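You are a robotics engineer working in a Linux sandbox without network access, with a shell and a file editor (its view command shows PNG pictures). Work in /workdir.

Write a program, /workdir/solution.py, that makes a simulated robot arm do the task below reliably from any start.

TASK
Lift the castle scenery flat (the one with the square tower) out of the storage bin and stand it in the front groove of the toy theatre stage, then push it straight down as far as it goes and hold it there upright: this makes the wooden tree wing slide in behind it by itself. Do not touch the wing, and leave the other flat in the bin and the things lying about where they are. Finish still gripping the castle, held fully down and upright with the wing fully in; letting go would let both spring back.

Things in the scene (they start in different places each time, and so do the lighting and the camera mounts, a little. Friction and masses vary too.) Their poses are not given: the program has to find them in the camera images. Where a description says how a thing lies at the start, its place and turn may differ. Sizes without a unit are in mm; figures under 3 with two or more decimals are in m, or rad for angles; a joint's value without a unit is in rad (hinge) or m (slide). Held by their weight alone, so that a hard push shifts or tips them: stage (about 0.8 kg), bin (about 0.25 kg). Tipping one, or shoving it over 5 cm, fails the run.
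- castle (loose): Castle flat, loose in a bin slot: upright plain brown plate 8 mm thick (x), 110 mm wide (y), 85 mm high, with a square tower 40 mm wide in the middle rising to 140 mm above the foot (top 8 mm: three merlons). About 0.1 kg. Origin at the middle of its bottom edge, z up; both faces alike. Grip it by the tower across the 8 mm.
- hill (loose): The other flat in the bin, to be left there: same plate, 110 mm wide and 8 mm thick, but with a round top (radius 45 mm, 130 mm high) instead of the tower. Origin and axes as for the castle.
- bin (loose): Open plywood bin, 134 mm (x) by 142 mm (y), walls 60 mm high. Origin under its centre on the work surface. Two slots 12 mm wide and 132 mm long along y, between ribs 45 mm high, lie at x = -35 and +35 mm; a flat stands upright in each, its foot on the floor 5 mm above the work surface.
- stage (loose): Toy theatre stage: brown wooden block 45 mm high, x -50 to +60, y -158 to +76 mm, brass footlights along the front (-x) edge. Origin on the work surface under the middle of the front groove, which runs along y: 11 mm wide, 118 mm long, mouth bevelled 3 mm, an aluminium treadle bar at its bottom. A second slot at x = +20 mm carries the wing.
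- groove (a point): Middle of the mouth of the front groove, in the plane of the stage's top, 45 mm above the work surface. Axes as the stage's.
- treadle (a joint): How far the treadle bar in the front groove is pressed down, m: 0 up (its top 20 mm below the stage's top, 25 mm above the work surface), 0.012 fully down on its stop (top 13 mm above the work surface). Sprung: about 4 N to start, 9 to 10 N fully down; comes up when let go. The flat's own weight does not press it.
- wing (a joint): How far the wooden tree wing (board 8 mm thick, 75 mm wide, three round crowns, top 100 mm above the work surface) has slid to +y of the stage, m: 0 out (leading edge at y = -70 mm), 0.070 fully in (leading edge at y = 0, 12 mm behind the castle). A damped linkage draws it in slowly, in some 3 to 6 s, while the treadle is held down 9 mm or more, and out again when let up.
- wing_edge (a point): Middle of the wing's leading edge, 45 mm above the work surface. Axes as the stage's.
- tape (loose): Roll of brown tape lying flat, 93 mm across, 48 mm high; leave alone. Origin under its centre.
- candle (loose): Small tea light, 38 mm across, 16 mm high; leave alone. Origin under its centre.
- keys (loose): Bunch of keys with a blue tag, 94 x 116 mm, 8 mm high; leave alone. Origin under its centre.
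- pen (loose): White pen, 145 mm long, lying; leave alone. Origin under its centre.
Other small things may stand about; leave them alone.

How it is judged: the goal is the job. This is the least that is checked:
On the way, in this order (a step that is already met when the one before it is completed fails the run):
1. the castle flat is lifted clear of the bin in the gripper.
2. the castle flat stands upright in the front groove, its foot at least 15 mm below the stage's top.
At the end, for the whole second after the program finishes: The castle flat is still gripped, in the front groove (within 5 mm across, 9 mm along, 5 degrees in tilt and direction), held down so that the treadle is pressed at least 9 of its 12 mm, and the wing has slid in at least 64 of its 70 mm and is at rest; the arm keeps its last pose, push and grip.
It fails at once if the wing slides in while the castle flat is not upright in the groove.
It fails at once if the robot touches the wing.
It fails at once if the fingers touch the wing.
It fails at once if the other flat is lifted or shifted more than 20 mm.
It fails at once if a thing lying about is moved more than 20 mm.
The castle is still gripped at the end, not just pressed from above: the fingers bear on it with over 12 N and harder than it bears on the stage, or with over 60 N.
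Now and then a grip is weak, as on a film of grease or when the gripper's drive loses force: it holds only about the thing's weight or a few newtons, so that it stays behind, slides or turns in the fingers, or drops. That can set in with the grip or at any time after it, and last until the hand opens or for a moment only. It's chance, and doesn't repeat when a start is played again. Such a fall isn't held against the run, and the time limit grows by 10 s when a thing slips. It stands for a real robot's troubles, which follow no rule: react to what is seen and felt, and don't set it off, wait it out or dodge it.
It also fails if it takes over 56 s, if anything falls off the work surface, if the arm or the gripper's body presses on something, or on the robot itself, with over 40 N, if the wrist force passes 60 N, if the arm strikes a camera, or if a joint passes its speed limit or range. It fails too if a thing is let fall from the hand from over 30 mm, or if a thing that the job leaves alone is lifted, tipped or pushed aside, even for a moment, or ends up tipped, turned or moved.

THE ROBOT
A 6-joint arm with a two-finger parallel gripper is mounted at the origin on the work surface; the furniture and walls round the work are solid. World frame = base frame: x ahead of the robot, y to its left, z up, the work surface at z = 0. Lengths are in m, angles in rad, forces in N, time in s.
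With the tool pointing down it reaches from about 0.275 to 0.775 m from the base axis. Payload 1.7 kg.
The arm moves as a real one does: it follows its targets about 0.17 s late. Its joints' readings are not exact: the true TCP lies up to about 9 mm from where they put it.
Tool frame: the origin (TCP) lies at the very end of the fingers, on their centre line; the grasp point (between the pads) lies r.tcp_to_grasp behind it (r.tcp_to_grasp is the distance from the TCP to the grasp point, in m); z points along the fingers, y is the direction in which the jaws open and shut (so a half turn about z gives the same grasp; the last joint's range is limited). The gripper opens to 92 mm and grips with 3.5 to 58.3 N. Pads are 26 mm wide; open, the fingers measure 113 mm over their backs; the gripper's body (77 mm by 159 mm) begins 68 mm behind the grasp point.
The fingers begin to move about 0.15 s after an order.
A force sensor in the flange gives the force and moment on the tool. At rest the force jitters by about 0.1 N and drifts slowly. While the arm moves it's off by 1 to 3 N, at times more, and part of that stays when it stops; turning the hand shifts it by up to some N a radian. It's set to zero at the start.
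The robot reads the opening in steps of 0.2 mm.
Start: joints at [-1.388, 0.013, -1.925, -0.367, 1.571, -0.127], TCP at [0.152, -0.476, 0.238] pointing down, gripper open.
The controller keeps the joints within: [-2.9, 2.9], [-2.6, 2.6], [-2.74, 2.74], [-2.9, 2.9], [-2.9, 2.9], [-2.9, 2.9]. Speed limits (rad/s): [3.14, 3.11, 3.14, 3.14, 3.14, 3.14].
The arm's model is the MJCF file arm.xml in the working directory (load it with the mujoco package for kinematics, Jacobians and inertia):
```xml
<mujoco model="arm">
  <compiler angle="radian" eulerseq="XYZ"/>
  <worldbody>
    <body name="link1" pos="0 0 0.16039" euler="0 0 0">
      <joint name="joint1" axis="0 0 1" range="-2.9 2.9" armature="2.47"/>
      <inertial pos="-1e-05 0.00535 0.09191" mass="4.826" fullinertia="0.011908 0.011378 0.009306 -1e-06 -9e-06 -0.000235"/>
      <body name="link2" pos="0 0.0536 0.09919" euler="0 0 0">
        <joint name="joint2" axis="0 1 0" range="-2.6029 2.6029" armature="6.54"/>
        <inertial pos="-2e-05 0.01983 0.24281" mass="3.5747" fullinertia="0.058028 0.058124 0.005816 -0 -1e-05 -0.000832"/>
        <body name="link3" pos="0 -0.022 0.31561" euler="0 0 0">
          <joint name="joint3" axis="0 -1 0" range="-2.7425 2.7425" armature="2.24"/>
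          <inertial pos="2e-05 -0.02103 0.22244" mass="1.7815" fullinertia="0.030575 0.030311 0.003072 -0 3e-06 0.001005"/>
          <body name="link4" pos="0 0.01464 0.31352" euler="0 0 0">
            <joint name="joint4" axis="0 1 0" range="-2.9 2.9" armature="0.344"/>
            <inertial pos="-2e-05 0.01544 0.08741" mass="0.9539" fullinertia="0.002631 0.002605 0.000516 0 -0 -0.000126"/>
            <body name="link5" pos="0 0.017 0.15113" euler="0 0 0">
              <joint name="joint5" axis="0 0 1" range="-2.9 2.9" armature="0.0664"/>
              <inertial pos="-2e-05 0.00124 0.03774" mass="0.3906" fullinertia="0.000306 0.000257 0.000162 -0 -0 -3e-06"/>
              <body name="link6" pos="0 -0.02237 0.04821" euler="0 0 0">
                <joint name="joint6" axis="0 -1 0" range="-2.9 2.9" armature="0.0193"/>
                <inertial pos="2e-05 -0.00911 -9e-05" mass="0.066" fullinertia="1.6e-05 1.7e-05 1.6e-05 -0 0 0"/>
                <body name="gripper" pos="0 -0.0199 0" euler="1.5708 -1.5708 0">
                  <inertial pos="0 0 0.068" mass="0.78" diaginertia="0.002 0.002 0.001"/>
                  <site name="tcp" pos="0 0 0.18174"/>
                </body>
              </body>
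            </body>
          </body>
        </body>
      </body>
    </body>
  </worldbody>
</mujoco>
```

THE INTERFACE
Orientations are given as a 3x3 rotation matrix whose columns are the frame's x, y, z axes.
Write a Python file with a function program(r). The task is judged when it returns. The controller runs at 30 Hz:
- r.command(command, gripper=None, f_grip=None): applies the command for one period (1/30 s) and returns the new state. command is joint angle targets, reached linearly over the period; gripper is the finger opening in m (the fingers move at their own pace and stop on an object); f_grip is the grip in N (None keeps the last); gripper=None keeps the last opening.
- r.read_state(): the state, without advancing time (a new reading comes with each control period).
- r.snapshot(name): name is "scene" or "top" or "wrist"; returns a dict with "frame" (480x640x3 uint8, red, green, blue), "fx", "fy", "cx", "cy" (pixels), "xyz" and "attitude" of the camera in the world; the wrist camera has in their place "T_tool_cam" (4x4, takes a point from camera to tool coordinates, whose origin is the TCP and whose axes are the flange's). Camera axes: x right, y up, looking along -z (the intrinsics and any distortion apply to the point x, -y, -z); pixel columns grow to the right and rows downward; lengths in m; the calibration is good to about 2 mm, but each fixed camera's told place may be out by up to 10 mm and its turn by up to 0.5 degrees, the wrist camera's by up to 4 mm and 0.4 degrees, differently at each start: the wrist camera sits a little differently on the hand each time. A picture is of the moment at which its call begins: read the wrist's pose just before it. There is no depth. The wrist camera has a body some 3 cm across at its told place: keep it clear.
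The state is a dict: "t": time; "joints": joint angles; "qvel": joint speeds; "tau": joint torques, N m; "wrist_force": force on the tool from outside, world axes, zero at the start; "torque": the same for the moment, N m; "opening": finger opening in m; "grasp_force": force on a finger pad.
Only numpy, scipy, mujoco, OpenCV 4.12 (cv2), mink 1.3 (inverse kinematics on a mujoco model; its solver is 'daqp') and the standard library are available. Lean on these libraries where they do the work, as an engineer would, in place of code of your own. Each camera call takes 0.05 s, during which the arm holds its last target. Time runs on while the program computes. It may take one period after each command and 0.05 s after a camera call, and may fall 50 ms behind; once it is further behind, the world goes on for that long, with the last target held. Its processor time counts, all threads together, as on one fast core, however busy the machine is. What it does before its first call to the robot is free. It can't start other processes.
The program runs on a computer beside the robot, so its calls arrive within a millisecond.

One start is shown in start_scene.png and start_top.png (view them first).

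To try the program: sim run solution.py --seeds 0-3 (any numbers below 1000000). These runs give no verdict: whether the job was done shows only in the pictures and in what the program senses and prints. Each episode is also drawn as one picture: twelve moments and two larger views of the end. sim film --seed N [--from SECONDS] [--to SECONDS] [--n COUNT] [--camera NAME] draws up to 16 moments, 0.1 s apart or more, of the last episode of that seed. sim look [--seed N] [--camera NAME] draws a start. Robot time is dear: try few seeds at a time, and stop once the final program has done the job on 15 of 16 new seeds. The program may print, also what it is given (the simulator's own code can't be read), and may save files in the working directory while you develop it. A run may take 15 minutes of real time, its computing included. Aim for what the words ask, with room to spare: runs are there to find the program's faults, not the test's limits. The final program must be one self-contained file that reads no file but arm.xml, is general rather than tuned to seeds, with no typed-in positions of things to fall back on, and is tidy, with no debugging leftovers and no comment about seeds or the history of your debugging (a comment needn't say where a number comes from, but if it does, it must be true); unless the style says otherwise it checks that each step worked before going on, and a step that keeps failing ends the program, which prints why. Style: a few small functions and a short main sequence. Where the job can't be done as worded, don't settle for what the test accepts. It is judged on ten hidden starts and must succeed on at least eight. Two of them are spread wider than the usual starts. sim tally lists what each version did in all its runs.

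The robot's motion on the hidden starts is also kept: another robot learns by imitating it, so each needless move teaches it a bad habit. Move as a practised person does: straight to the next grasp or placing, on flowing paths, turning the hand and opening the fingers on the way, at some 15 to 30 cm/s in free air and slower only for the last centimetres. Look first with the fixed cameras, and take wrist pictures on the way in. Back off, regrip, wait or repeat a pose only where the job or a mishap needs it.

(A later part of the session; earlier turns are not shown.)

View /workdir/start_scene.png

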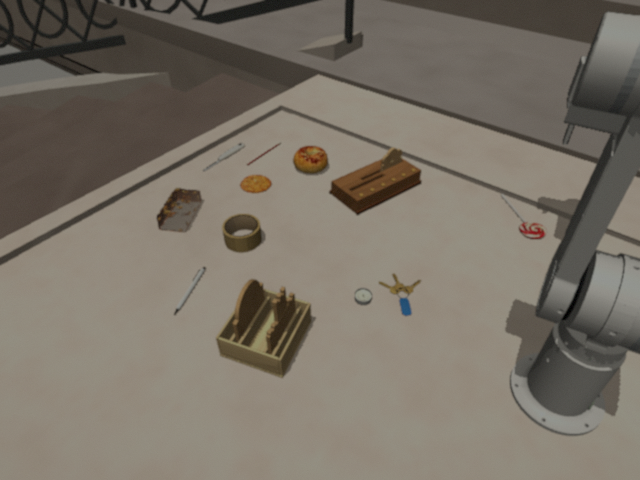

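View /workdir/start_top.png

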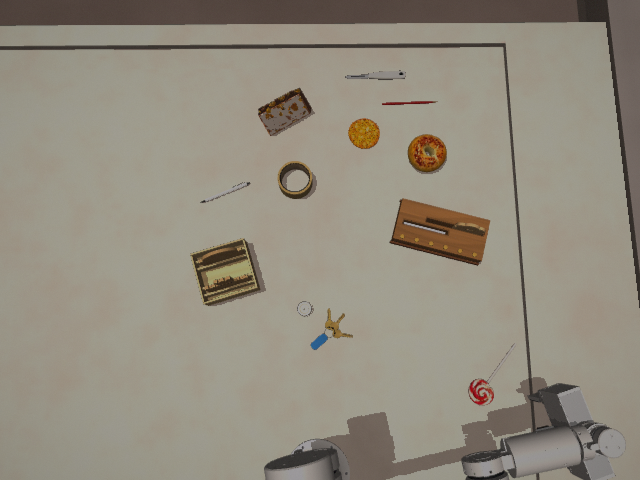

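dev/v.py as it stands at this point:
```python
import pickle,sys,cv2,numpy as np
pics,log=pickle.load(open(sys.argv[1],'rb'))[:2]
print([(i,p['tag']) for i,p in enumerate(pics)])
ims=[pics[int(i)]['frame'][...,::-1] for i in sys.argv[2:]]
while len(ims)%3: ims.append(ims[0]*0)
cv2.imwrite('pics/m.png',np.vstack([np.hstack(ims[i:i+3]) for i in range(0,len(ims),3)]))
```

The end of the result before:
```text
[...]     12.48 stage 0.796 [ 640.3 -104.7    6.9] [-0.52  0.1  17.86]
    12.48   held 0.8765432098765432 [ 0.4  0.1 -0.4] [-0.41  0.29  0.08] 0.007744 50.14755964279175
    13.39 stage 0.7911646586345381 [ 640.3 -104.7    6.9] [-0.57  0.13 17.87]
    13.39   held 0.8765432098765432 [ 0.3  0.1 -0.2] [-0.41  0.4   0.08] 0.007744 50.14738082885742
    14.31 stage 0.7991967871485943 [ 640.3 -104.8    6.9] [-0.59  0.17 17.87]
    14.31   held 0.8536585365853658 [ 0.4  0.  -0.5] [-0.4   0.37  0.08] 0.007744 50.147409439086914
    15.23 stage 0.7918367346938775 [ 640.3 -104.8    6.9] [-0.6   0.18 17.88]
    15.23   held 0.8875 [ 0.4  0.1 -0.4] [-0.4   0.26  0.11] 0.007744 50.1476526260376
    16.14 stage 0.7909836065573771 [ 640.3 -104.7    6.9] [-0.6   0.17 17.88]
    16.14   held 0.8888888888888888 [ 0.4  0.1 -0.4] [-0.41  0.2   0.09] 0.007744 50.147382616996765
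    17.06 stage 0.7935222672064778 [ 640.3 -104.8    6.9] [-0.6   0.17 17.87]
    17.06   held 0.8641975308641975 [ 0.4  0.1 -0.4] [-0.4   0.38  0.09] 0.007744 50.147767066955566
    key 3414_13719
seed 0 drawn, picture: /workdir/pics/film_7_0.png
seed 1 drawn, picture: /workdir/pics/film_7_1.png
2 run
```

View /workdir/pics/film_7_0.png

```bash
cd /workdir; python dev/v.py data/run_3466_13796.pkl 4 5 6 7 9 10 12 16 17; cat > dev/tr.py <<'E'
import sys,pickle;sys.path.insert(0,'dev')
import numpy as np,mujoco
m=mujoco.MjModel.from_xml_path('arm.xml');d=mujoco.MjData(m)
def fk(q):d.qpos=q;mujoco.mj_kinematics(m,d);return d.site_xpos[0].copy()*1000
pics,log=pickle.load(open(sys.argv[1],'rb'));a,b,k=float(sys.argv[2]),float(sys.argv[3]),int(sys.argv[4])
np.set_printoptions(suppress=True,linewidth=200,formatter={'float':'{:7.2f}'.format})
for i,(q,s,g) in enumerate(log):
    if a<=s['t']<=b and i%k==0:print('%.2f'%s['t'],fk(s['joints']),fk(q)-fk(s['joints']),s['wrist_force'],s['torque'],'v%3.0f'%(np.linalg.norm(fk(s['joints']+s['qvel']*.01)-fk(s['joints']))*100),'%.1f %.1f'%(s['opening']*1e3,s['grasp_force']))
E
python dev/tr.py data/run_3466_13796.pkl 3.4 14.5 3
```

View /workdir/pics/m.png

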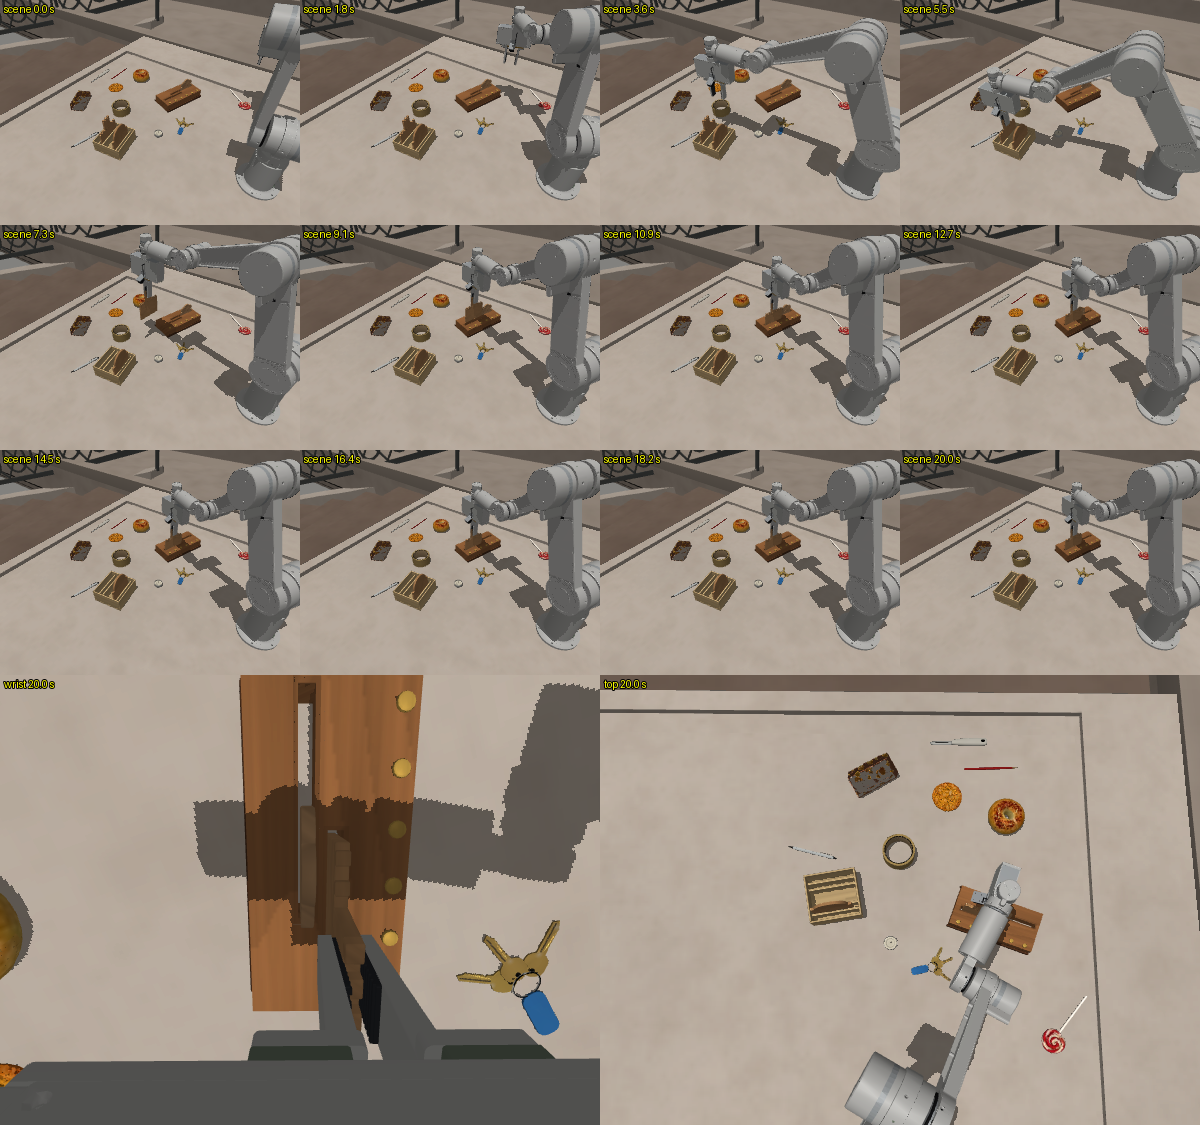

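```text
[(0, 't0.0'), (1, 's0.1'), (2, 'w0.3'), (3, 'w3.7'), (4, 'w4.1'), (5, 'w5.3'), (6, 'w5.8'), (7, 'w7.5'), (8, 'w8.2'), (9, 'w9.0'), (10, 'w13.1'), (11, 'w14.0'), (12, 'w14.9'), (13, 'w15.8'), (14, 'w16.7'), (15, 'w17.6'), (16, 'w18.6'), (17, 's18.6')]
3.48 [ 626.61   43.26  195.91] [   1.81   49.44   -3.11] [   0.49    0.03   -0.83] [  -0.00   -0.02    0.01] v305 45.0 0.0
3.58 [ 628.41   73.80  194.37] [  -0.63   49.83   -3.12] [   0.69   -0.47   -0.86] [   0.01   -0.01    0.00] v307 45.0 0.0
3.67 [ 628.70  104.64  192.84] [  -2.98   48.90   -3.07] [  -0.50   -0.15   -0.49] [   0.02    0.00    0.01] v309 45.0 0.0
3.83 [ 626.54  148.39  190.58] [  -3.30   27.62   -1.95] [   1.40    0.96   -0.38] [   0.11   -0.01    0.00] v241 45.0 0.0
3.92 [ 624.63  167.20  189.41] [  -3.38   22.24   -4.96] [  -0.38    0.61   -0.75] [   0.03    0.01    0.00] v166 45.0 0.0
4.03 [ 622.28  181.17  186.79] [  -1.43    9.04   -9.81] [   0.34    1.80   -0.17] [   0.10   -0.02   -0.00] v115 45.0 0.0
4.17 [ 622.44  189.01  179.07] [  -2.08    1.71  -13.04] [   0.78    0.02   -0.00] [   0.04   -0.04    0.01] v 85 45.0 0.0
4.28 [ 621.28  189.73  170.27] [  -1.65    1.57  -21.97] [   0.98   -0.15    0.15] [   0.02   -0.02   -0.01] v 91 45.0 0.0
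4.38 [ 621.08  190.36  158.57] [  -1.85    0.97  -21.73] [   0.01    0.70    0.10] [   0.02   -0.03   -0.00] v142 45.0 0.0
4.47 [ 619.80  190.51  144.29] [  -0.89    0.72  -17.32] [   1.02    0.71   -0.77] [   0.01   -0.02    0.00] v134 45.0 0.0
4.58 [ 619.12  190.51  132.65] [  -0.41    0.69  -11.89] [   0.59    0.22   -1.31] [   0.00   -0.02    0.00] v100 45.0 0.0
4.67 [ 618.76  190.63  124.48] [  -0.14    0.60   -6.03] [   0.24    0.07   -0.95] [   0.03   -0.02    0.01] v 62 45.0 0.0
4.78 [ 618.56  190.87  120.12] [   0.05    0.37   -1.84] [   0.34   -0.67   -0.68] [  -0.00   -0.02   -0.00] v 25 45.0 0.0
4.88 [ 618.72  191.09  119.05] [  -0.11    0.15   -0.77] [   0.38   -0.33   -0.73] [   0.01   -0.01    0.00] v  4 45.0 0.0
4.97 [ 618.96  191.24  119.17] [  -0.35    0.00   -0.89] [   0.26   -0.15   -1.05] [   0.01   -0.00   -0.01] v  1 32.4 0.0
5.08 [ 618.91  191.28  119.11] [  -0.30   -0.05   -0.82] [   1.26   -0.12   -1.39] [   0.05   -0.19   -0.01] v  5 8.2 0.6
5.17 [ 618.98  191.29  119.13] [  -0.36   -0.05   -0.84] [  -0.88   -0.69    1.84] [  -0.08    0.27    0.00] v  2 7.7 50.0
5.28 [ 619.03  191.31  119.12] [  -0.42   -0.07   -0.84] [  -0.96   -0.73    2.90] [  -0.10    0.31   -0.01] v  1 7.7 50.0
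5.42 [ 619.07  191.31  119.11] [  -0.45   -0.08   -0.77] [  -0.99   -0.78    4.24] [  -0.11    0.35   -0.01] v  2 7.7 50.0
5.53 [ 619.06  191.31  119.08] [  -0.37   -0.11    6.62] [  -1.00   -0.92    4.55] [  -0.12    0.35   -0.00] v  0 7.7 50.0
5.62 [ 618.16  191.11  119.13] [   0.69    0.03   22.11] [   0.99    0.33   -1.23] [   0.05   -0.21   -0.00] v 35 7.7 50.0
5.72 [ 615.11  190.50  124.70] [   3.98    0.54   39.42] [   2.22   -0.86   -2.55] [   0.02   -0.23    0.00] v134 7.7 50.0
5.83 [ 615.91  190.65  143.52] [   3.43    0.28   45.59] [   0.81   -0.72   -2.26] [   0.02   -0.03    0.01] v230 7.7 50.0
5.97 [ 618.57  191.23  177.76] [   1.12   -0.45   44.61] [   1.18   -0.14   -0.15] [   0.04   -0.08    0.00] v183 7.7 50.0
6.08 [ 617.20  190.92  197.74] [   3.06   -2.74   49.24] [   0.11    1.11   -3.16] [   0.03    0.02    0.00] v252 7.7 50.0
6.17 [ 618.83  191.23  225.75] [   2.88  -14.24   33.06] [  -0.05    0.36    0.58] [   0.08   -0.04    0.00] v271 7.7 50.0
6.28 [ 620.66  186.26  246.50] [   3.09  -30.89   15.48] [  -0.07    1.52   -0.41] [   0.15   -0.04    0.01] v174 7.7 50.0
6.38 [ 622.24  170.33  255.09] [   3.01  -43.29    6.08] [   1.39    0.99   -2.03] [   0.11   -0.02    0.00] v225 7.7 50.0
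6.47 [ 624.73  145.57  258.50] [   0.74  -47.62    1.67] [   0.58    0.78   -0.56] [   0.06   -0.08    0.00] v271 7.7 50.0
6.58 [ 624.53  117.46  257.15] [  -0.20  -48.36    2.04] [   0.46    0.03   -1.54] [   0.04   -0.06    0.01] v288 7.7 50.0
6.67 [ 624.09   88.76  255.95] [  -2.21  -48.20    2.24] [   1.21   -0.09   -1.24] [   0.02   -0.04    0.01] v288 7.7 50.0
6.78 [ 622.55   60.12  255.11] [  -4.42  -47.75    2.10] [   1.14   -0.43   -1.70] [   0.02   -0.07    0.00] v286 7.7 50.0
6.88 [ 619.70   31.74  254.23] [  -6.59  -47.13    1.98] [   2.35   -0.36   -0.32] [   0.02   -0.07    0.01] v285 7.7 50.0
6.97 [ 615.55    3.74  253.27] [  -8.68  -46.42    1.95] [   1.99    0.06   -0.81] [   0.01   -0.09    0.02] v282 7.7 50.0
7.08 [ 610.13  -23.84  252.29] [ -10.72  -45.59    1.94] [   2.47   -0.38   -0.48] [  -0.00   -0.10    0.01] v280 7.7 50.0
7.17 [ 603.52  -50.89  251.34] [ -12.72  -44.72    1.90] [   1.98    0.14   -1.32] [  -0.01   -0.10    0.01] v278 7.7 50.0
7.28 [ 595.69  -77.41  250.38] [ -14.65  -43.74    1.87] [   2.90   -1.52   -2.33] [  -0.04   -0.12    0.00] v275 7.7 50.0
7.38 [ 586.72 -103.34  249.42] [ -16.52  -42.66    1.84] [   3.58   -0.85   -1.46] [  -0.04   -0.11    0.01] v273 7.7 50.0
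7.47 [ 576.63 -128.62  248.45] [ -18.33  -41.51    1.81] [   3.06   -0.48   -1.42] [  -0.04   -0.13    0.00] v271 7.7 50.0
7.62 [ 561.65 -160.74  247.24] [ -19.87  -38.91   -0.08] [   3.09   -0.44   -2.91] [   0.02   -0.14    0.01] v198 7.7 50.0
7.72 [ 550.99 -182.19  245.80] [ -19.34  -33.90   -7.59] [   2.72   -0.67   -2.33] [  -0.04   -0.13    0.01] v270 7.7 50.0
7.83 [ 539.17 -202.86  240.31] [ -10.79  -18.50  -14.88] [   2.90   -2.10   -1.46] [  -0.16   -0.05    0.02] v205 7.7 50.0
7.92 [ 532.12 -214.28  231.89] [  -3.71   -7.38  -21.38] [   3.01   -1.86   -1.24] [  -0.12   -0.07    0.01] v120 7.7 50.0
8.03 [ 529.92 -218.54  220.75] [  -1.08   -2.80  -25.21] [   3.35   -1.79   -1.56] [  -0.07   -0.11    0.01] v137 7.7 50.0
8.12 [ 529.42 -219.31  205.84] [  -0.19   -1.75  -23.93] [   2.71   -1.64   -0.88] [  -0.06   -0.10   -0.00] v153 7.7 50.0
8.22 [ 529.26 -219.24  190.97] [   0.23   -1.62  -18.20] [   2.63   -1.62   -0.64] [  -0.07   -0.10   -0.00] v139 7.7 50.0
8.38 [ 528.96 -219.07  175.40] [   0.65   -1.73   -6.70] [   3.06   -2.62   -2.33] [  -0.07   -0.10    0.00] v 58 7.7 50.0
8.47 [ 529.75 -219.51  171.64] [  -0.17   -1.41   -2.71] [   3.70   -2.00   -1.28] [  -0.05   -0.15    0.01] v 27 7.7 50.0
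8.57 [ 529.83 -220.10  170.09] [  -0.29   -0.98   -0.78] [   3.64   -1.81   -1.74] [  -0.05   -0.12    0.01] v  9 7.7 50.0
8.68 [ 529.84 -220.66  170.05] [  -0.32   -0.52   -0.44] [   3.47   -2.00   -1.59] [  -0.06   -0.12    0.01] v  5 7.7 50.0
8.78 [ 529.73 -220.97  170.06] [  -0.22   -0.25   -0.37] [   4.14   -1.84   -1.64] [  -0.05   -0.12    0.01] v  1 7.7 50.0
8.88 [ 529.65 -221.15  170.07] [  -0.15   -0.07   -0.36] [   3.55   -1.85   -1.78] [  -0.06   -0.12    0.01] v  2 7.7 50.0
8.97 [ 529.62 -221.22  170.07] [  -0.11    0.00   -0.37] [   3.62   -2.10   -1.49] [  -0.06   -0.12    0.01] v  1 7.7 50.0
9.12 [ 529.60 -221.25  170.02] [  -0.10    0.03   -0.35] [   3.40   -1.67   -1.08] [  -0.05   -0.11    0.01] v  2 7.7 50.0
9.22 [ 529.56 -221.24  169.70] [  -0.06    0.02   -2.50] [   3.20   -2.09   -1.28] [  -0.07   -0.11    0.01] v  5 7.7 50.0
9.32 [ 529.75 -221.35  168.80] [  -0.26    0.12   -4.60] [   3.71   -1.59   -0.78] [  -0.06   -0.12    0.01] v 18 7.7 50.0
9.43 [ 529.63 -221.30  166.03] [  -0.15    0.07   -4.83] [   3.09   -2.04   -1.17] [  -0.06   -0.10    0.01] v 34 7.7 50.0
9.53 [ 529.38 -221.18  162.63] [   0.09   -0.06   -4.43] [   3.97   -2.11   -1.97] [  -0.07   -0.12   -0.00] v 32 7.7 50.0
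9.62 [ 529.38 -221.17  159.63] [   0.08   -0.07   -4.43] [   4.02   -2.03   -1.00] [  -0.06   -0.12    0.01] v 27 7.7 50.0
9.72 [ 529.45 -221.22  156.80] [   0.00   -0.03   -4.60] [   3.44   -2.76   -1.77] [  -0.09   -0.13    0.00] v 28 7.7 50.0
9.82 [ 529.46 -221.24  153.88] [  -0.01   -0.00   -4.68] [   4.08   -2.41   -1.10] [  -0.08   -0.13    0.01] v 31 7.7 50.0
9.93 [ 529.44 -221.24  150.88] [  -0.00   -0.01   -4.68] [   3.76   -2.27   -0.53] [  -0.09   -0.13   -0.01] v 31 7.7 50.0
10.03 [ 529.44 -221.25  147.89] [  -0.01   -0.00   -4.69] [   2.73   -1.76   -2.20] [  -0.07   -0.10   -0.01] v 30 7.7 50.0
10.12 [ 529.45 -221.26  144.93] [  -0.03    0.00   -4.73] [   4.08   -0.82   -1.29] [  -0.04   -0.15    0.01] v 31 7.7 50.0
10.22 [ 529.43 -221.26  141.91] [  -0.02    0.00   -4.71] [   3.23   -1.96   -1.44] [  -0.07   -0.12   -0.00] v 29 7.7 50.0
10.32 [ 529.41 -221.28  138.91] [  -0.01    0.01   -4.59] [   3.78   -2.03   -0.85] [  -0.06   -0.12   -0.00] v 32 7.7 50.0
10.43 [ 530.02 -221.60  137.01] [  -0.63    0.33   -4.02] [   2.32   -0.51    4.24] [   0.26    0.36    0.04] v 23 7.7 50.0
10.53 [ 529.90 -221.55  134.91] [  -0.51    0.28   -1.99] [   2.03   -0.70    4.23] [   0.17    0.26    0.05] v 16 7.7 50.0
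10.62 [ 529.82 -221.48  133.91] [  -0.43    0.21   -1.46] [   2.48   -0.92    5.16] [   0.12    0.19    0.04] v  3 7.7 50.0
10.72 [ 529.93 -221.54  133.65] [  -0.53    0.27   -1.81] [   1.99   -0.91    6.00] [   0.20    0.32    0.06] v  5 7.7 50.0
10.82 [ 529.97 -221.57  133.26] [  -0.58    0.30   -2.01] [   1.64   -0.85    6.57] [   0.22    0.38    0.06] v  5 7.7 50.0
10.93 [ 529.99 -221.58  132.69] [  -0.59    0.31   -2.05] [   1.47   -0.38    6.39] [   0.25    0.42    0.07] v  5 7.7 50.0
11.03 [ 530.02 -221.58  132.15] [  -0.62    0.31   -2.10] [   1.41   -0.22    6.91] [   0.28    0.49    0.07] v  6 7.7 50.0
11.12 [ 530.07 -221.60  131.65] [  -0.67    0.33   -2.21] [   0.89   -0.47    7.03] [   0.30    0.56    0.08] v  5 7.7 50.0
11.22 [ 530.10 -221.63  131.12] [  -0.70    0.36   -2.27] [   0.63   -0.23    7.40] [   0.34    0.63    0.07] v  4 7.7 50.0
11.32 [ 530.13 -221.65  130.61] [  -0.73    0.38   -2.36] [  -0.29   -0.31    7.37] [   0.36    0.69    0.07] v  7 7.7 50.0
11.43 [ 530.19 -221.70  130.09] [  -0.79    0.43   -2.45] [   0.22   -0.31    7.63] [   0.37    0.69    0.04] v  6 7.7 50.0
11.53 [ 530.23 -221.70  129.56] [  -0.83    0.43   -2.51] [  -0.20    0.06    8.27] [   0.41    0.77    0.05] v  5 7.7 50.0
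11.62 [ 530.27 -221.72  129.03] [  -0.87    0.45   -2.59] [   0.01    0.11    8.81] [   0.39    0.70    0.03] v  5 7.7 50.0
11.72 [ 530.31 -221.76  128.52] [  -0.91    0.49   -2.67] [   0.09    0.20    9.45] [   0.43    0.79    0.02] v  7 7.7 50.0
11.82 [ 530.36 -221.78  128.01] [  -0.96    0.51   -2.76] [   0.83   -0.02    9.06] [   0.36    0.67    0.01] v  5 7.7 50.0
11.93 [ 530.41 -221.80  127.48] [  -1.02    0.53   -2.83] [   0.33    0.20    9.90] [   0.45    0.81    0.01] v  6 7.7 50.0
12.03 [ 530.44 -221.83  126.94] [  -1.04    0.56   -2.89] [   0.74   -0.46    9.09] [   0.38    0.72   -0.01] v  5 7.7 50.0
12.12 [ 530.50 -221.84  126.42] [  -1.11    0.57   -2.97] [   0.49    0.09   10.32] [   0.46    0.85   -0.01] v  5 7.7 50.0
12.22 [ 530.82 -222.05  126.34] [  -1.42    0.78   -3.10] [  -0.43    0.96   12.83] [   0.54    0.96   -0.07] v  4 7.7 50.1
12.32 [ 531.05 -222.15  126.34] [  -1.66    0.88   -3.09] [  -0.69    1.13   13.58] [   0.56    0.99   -0.09] v  1 7.7 50.1
12.43 [ 531.12 -222.19  126.34] [  -1.73    0.92   -3.10] [  -0.56    1.14   13.35] [   0.56    1.00   -0.10] v  0 7.7 50.1
12.53 [ 531.15 -222.21  126.36] [  -1.76    0.94   -3.12] [  -0.64    0.95   13.55] [   0.56    1.00   -0.10] v  1 7.7 50.1
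12.62 [ 531.14 -222.22  126.36] [  -1.75    0.95   -3.11] [  -0.50    0.93   13.71] [   0.55    1.00   -0.11] v  1 7.7 50.1
12.72 [ 531.14 -222.22  126.34] [  -1.74    0.95   -3.09] [  -0.64    1.20   13.75] [   0.56    0.99   -0.09] v  1 7.7 50.1
12.82 [ 531.14 -222.22  126.34] [  -1.74    0.95   -3.10] [  -0.48    1.05   13.65] [   0.57    0.99   -0.10] v  2 7.7 50.1
12.93 [ 531.14 -222.22  126.34] [  -1.75    0.95   -3.09] [  -0.60    1.03   13.64] [   0.55    1.00   -0.10] v  1 7.7 50.1
13.03 [ 531.14 -222.21  126.33] [  -1.75    0.94   -3.08] [  -0.57    0.80   13.60] [   0.56    0.99   -0.10] v  2 7.7 50.1
13.18 [ 531.14 -222.23  126.36] [  -1.75    0.96   -3.11] [  -0.56    0.98   13.58] [   0.56    0.99   -0.09] v  1 7.7 50.1
13.28 [ 531.14 -222.22  126.34] [  -1.74    0.95   -3.09] [  -0.48    0.93   13.49] [   0.56    1.00   -0.10] v  1 7.7 50.1
13.38 [ 531.14 -222.22  126.35] [  -1.74    0.95   -3.10] [  -0.36    0.95   13.65] [   0.56    0.99   -0.10] v  0 7.7 50.1
13.47 [ 531.15 -222.22  126.35] [  -1.75    0.95   -3.11] [  -0.66    0.78   13.60] [   0.56    0.99   -0.10] v  1 7.7 50.1
13.57 [ 531.15 -222.22  126.35] [  -1.75    0.95   -3.11] [  -0.48    0.80   13.54] [   0.55    1.00   -0.10] v  1 7.7 50.1
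13.68 [ 531.14 -222.21  126.34] [  -1.75    0.94   -3.10] [  -0.63    1.10   13.69] [   0.56    0.99   -0.10] v  0 7.7 50.1
13.78 [ 531.13 -222.21  126.34] [  -1.74    0.94   -3.09] [  -0.66    0.98   13.69] [   0.56    0.99   -0.09] v  1 7.7 50.1
13.88 [ 531.14 -222.21  126.34] [  -1.75    0.94   -3.10] [  -0.63    1.00   13.84] [   0.56    1.00   -0.10] v  2 7.7 50.1
13.97 [ 531.13 -222.21  126.33] [  -1.74    0.94   -3.09] [  -0.77    0.95   13.85] [   0.57    0.99   -0.09] v  1 7.7 50.1
14.12 [ 531.15 -222.21  126.34] [  -1.75    0.94   -3.09] [  -0.65    1.00   13.64] [   0.56    0.99   -0.10] v  2 7.7 50.1
14.22 [ 531.15 -222.21  126.36] [  -1.76    0.94   -3.11] [  -0.54    1.20   13.70] [   0.56    0.98   -0.10] v  1 7.7 50.1
14.32 [ 531.14 -222.22  126.35] [  -1.75    0.95   -3.10] [  -0.40    1.07   13.61] [   0.56    0.99   -0.11] v  0 7.7 50.1
14.43 [ 531.15 -222.21  126.35] [  -1.75    0.94   -3.10] [  -0.51    0.96   13.58] [   0.56    0.99   -0.09] v  2 7.7 50.1
```

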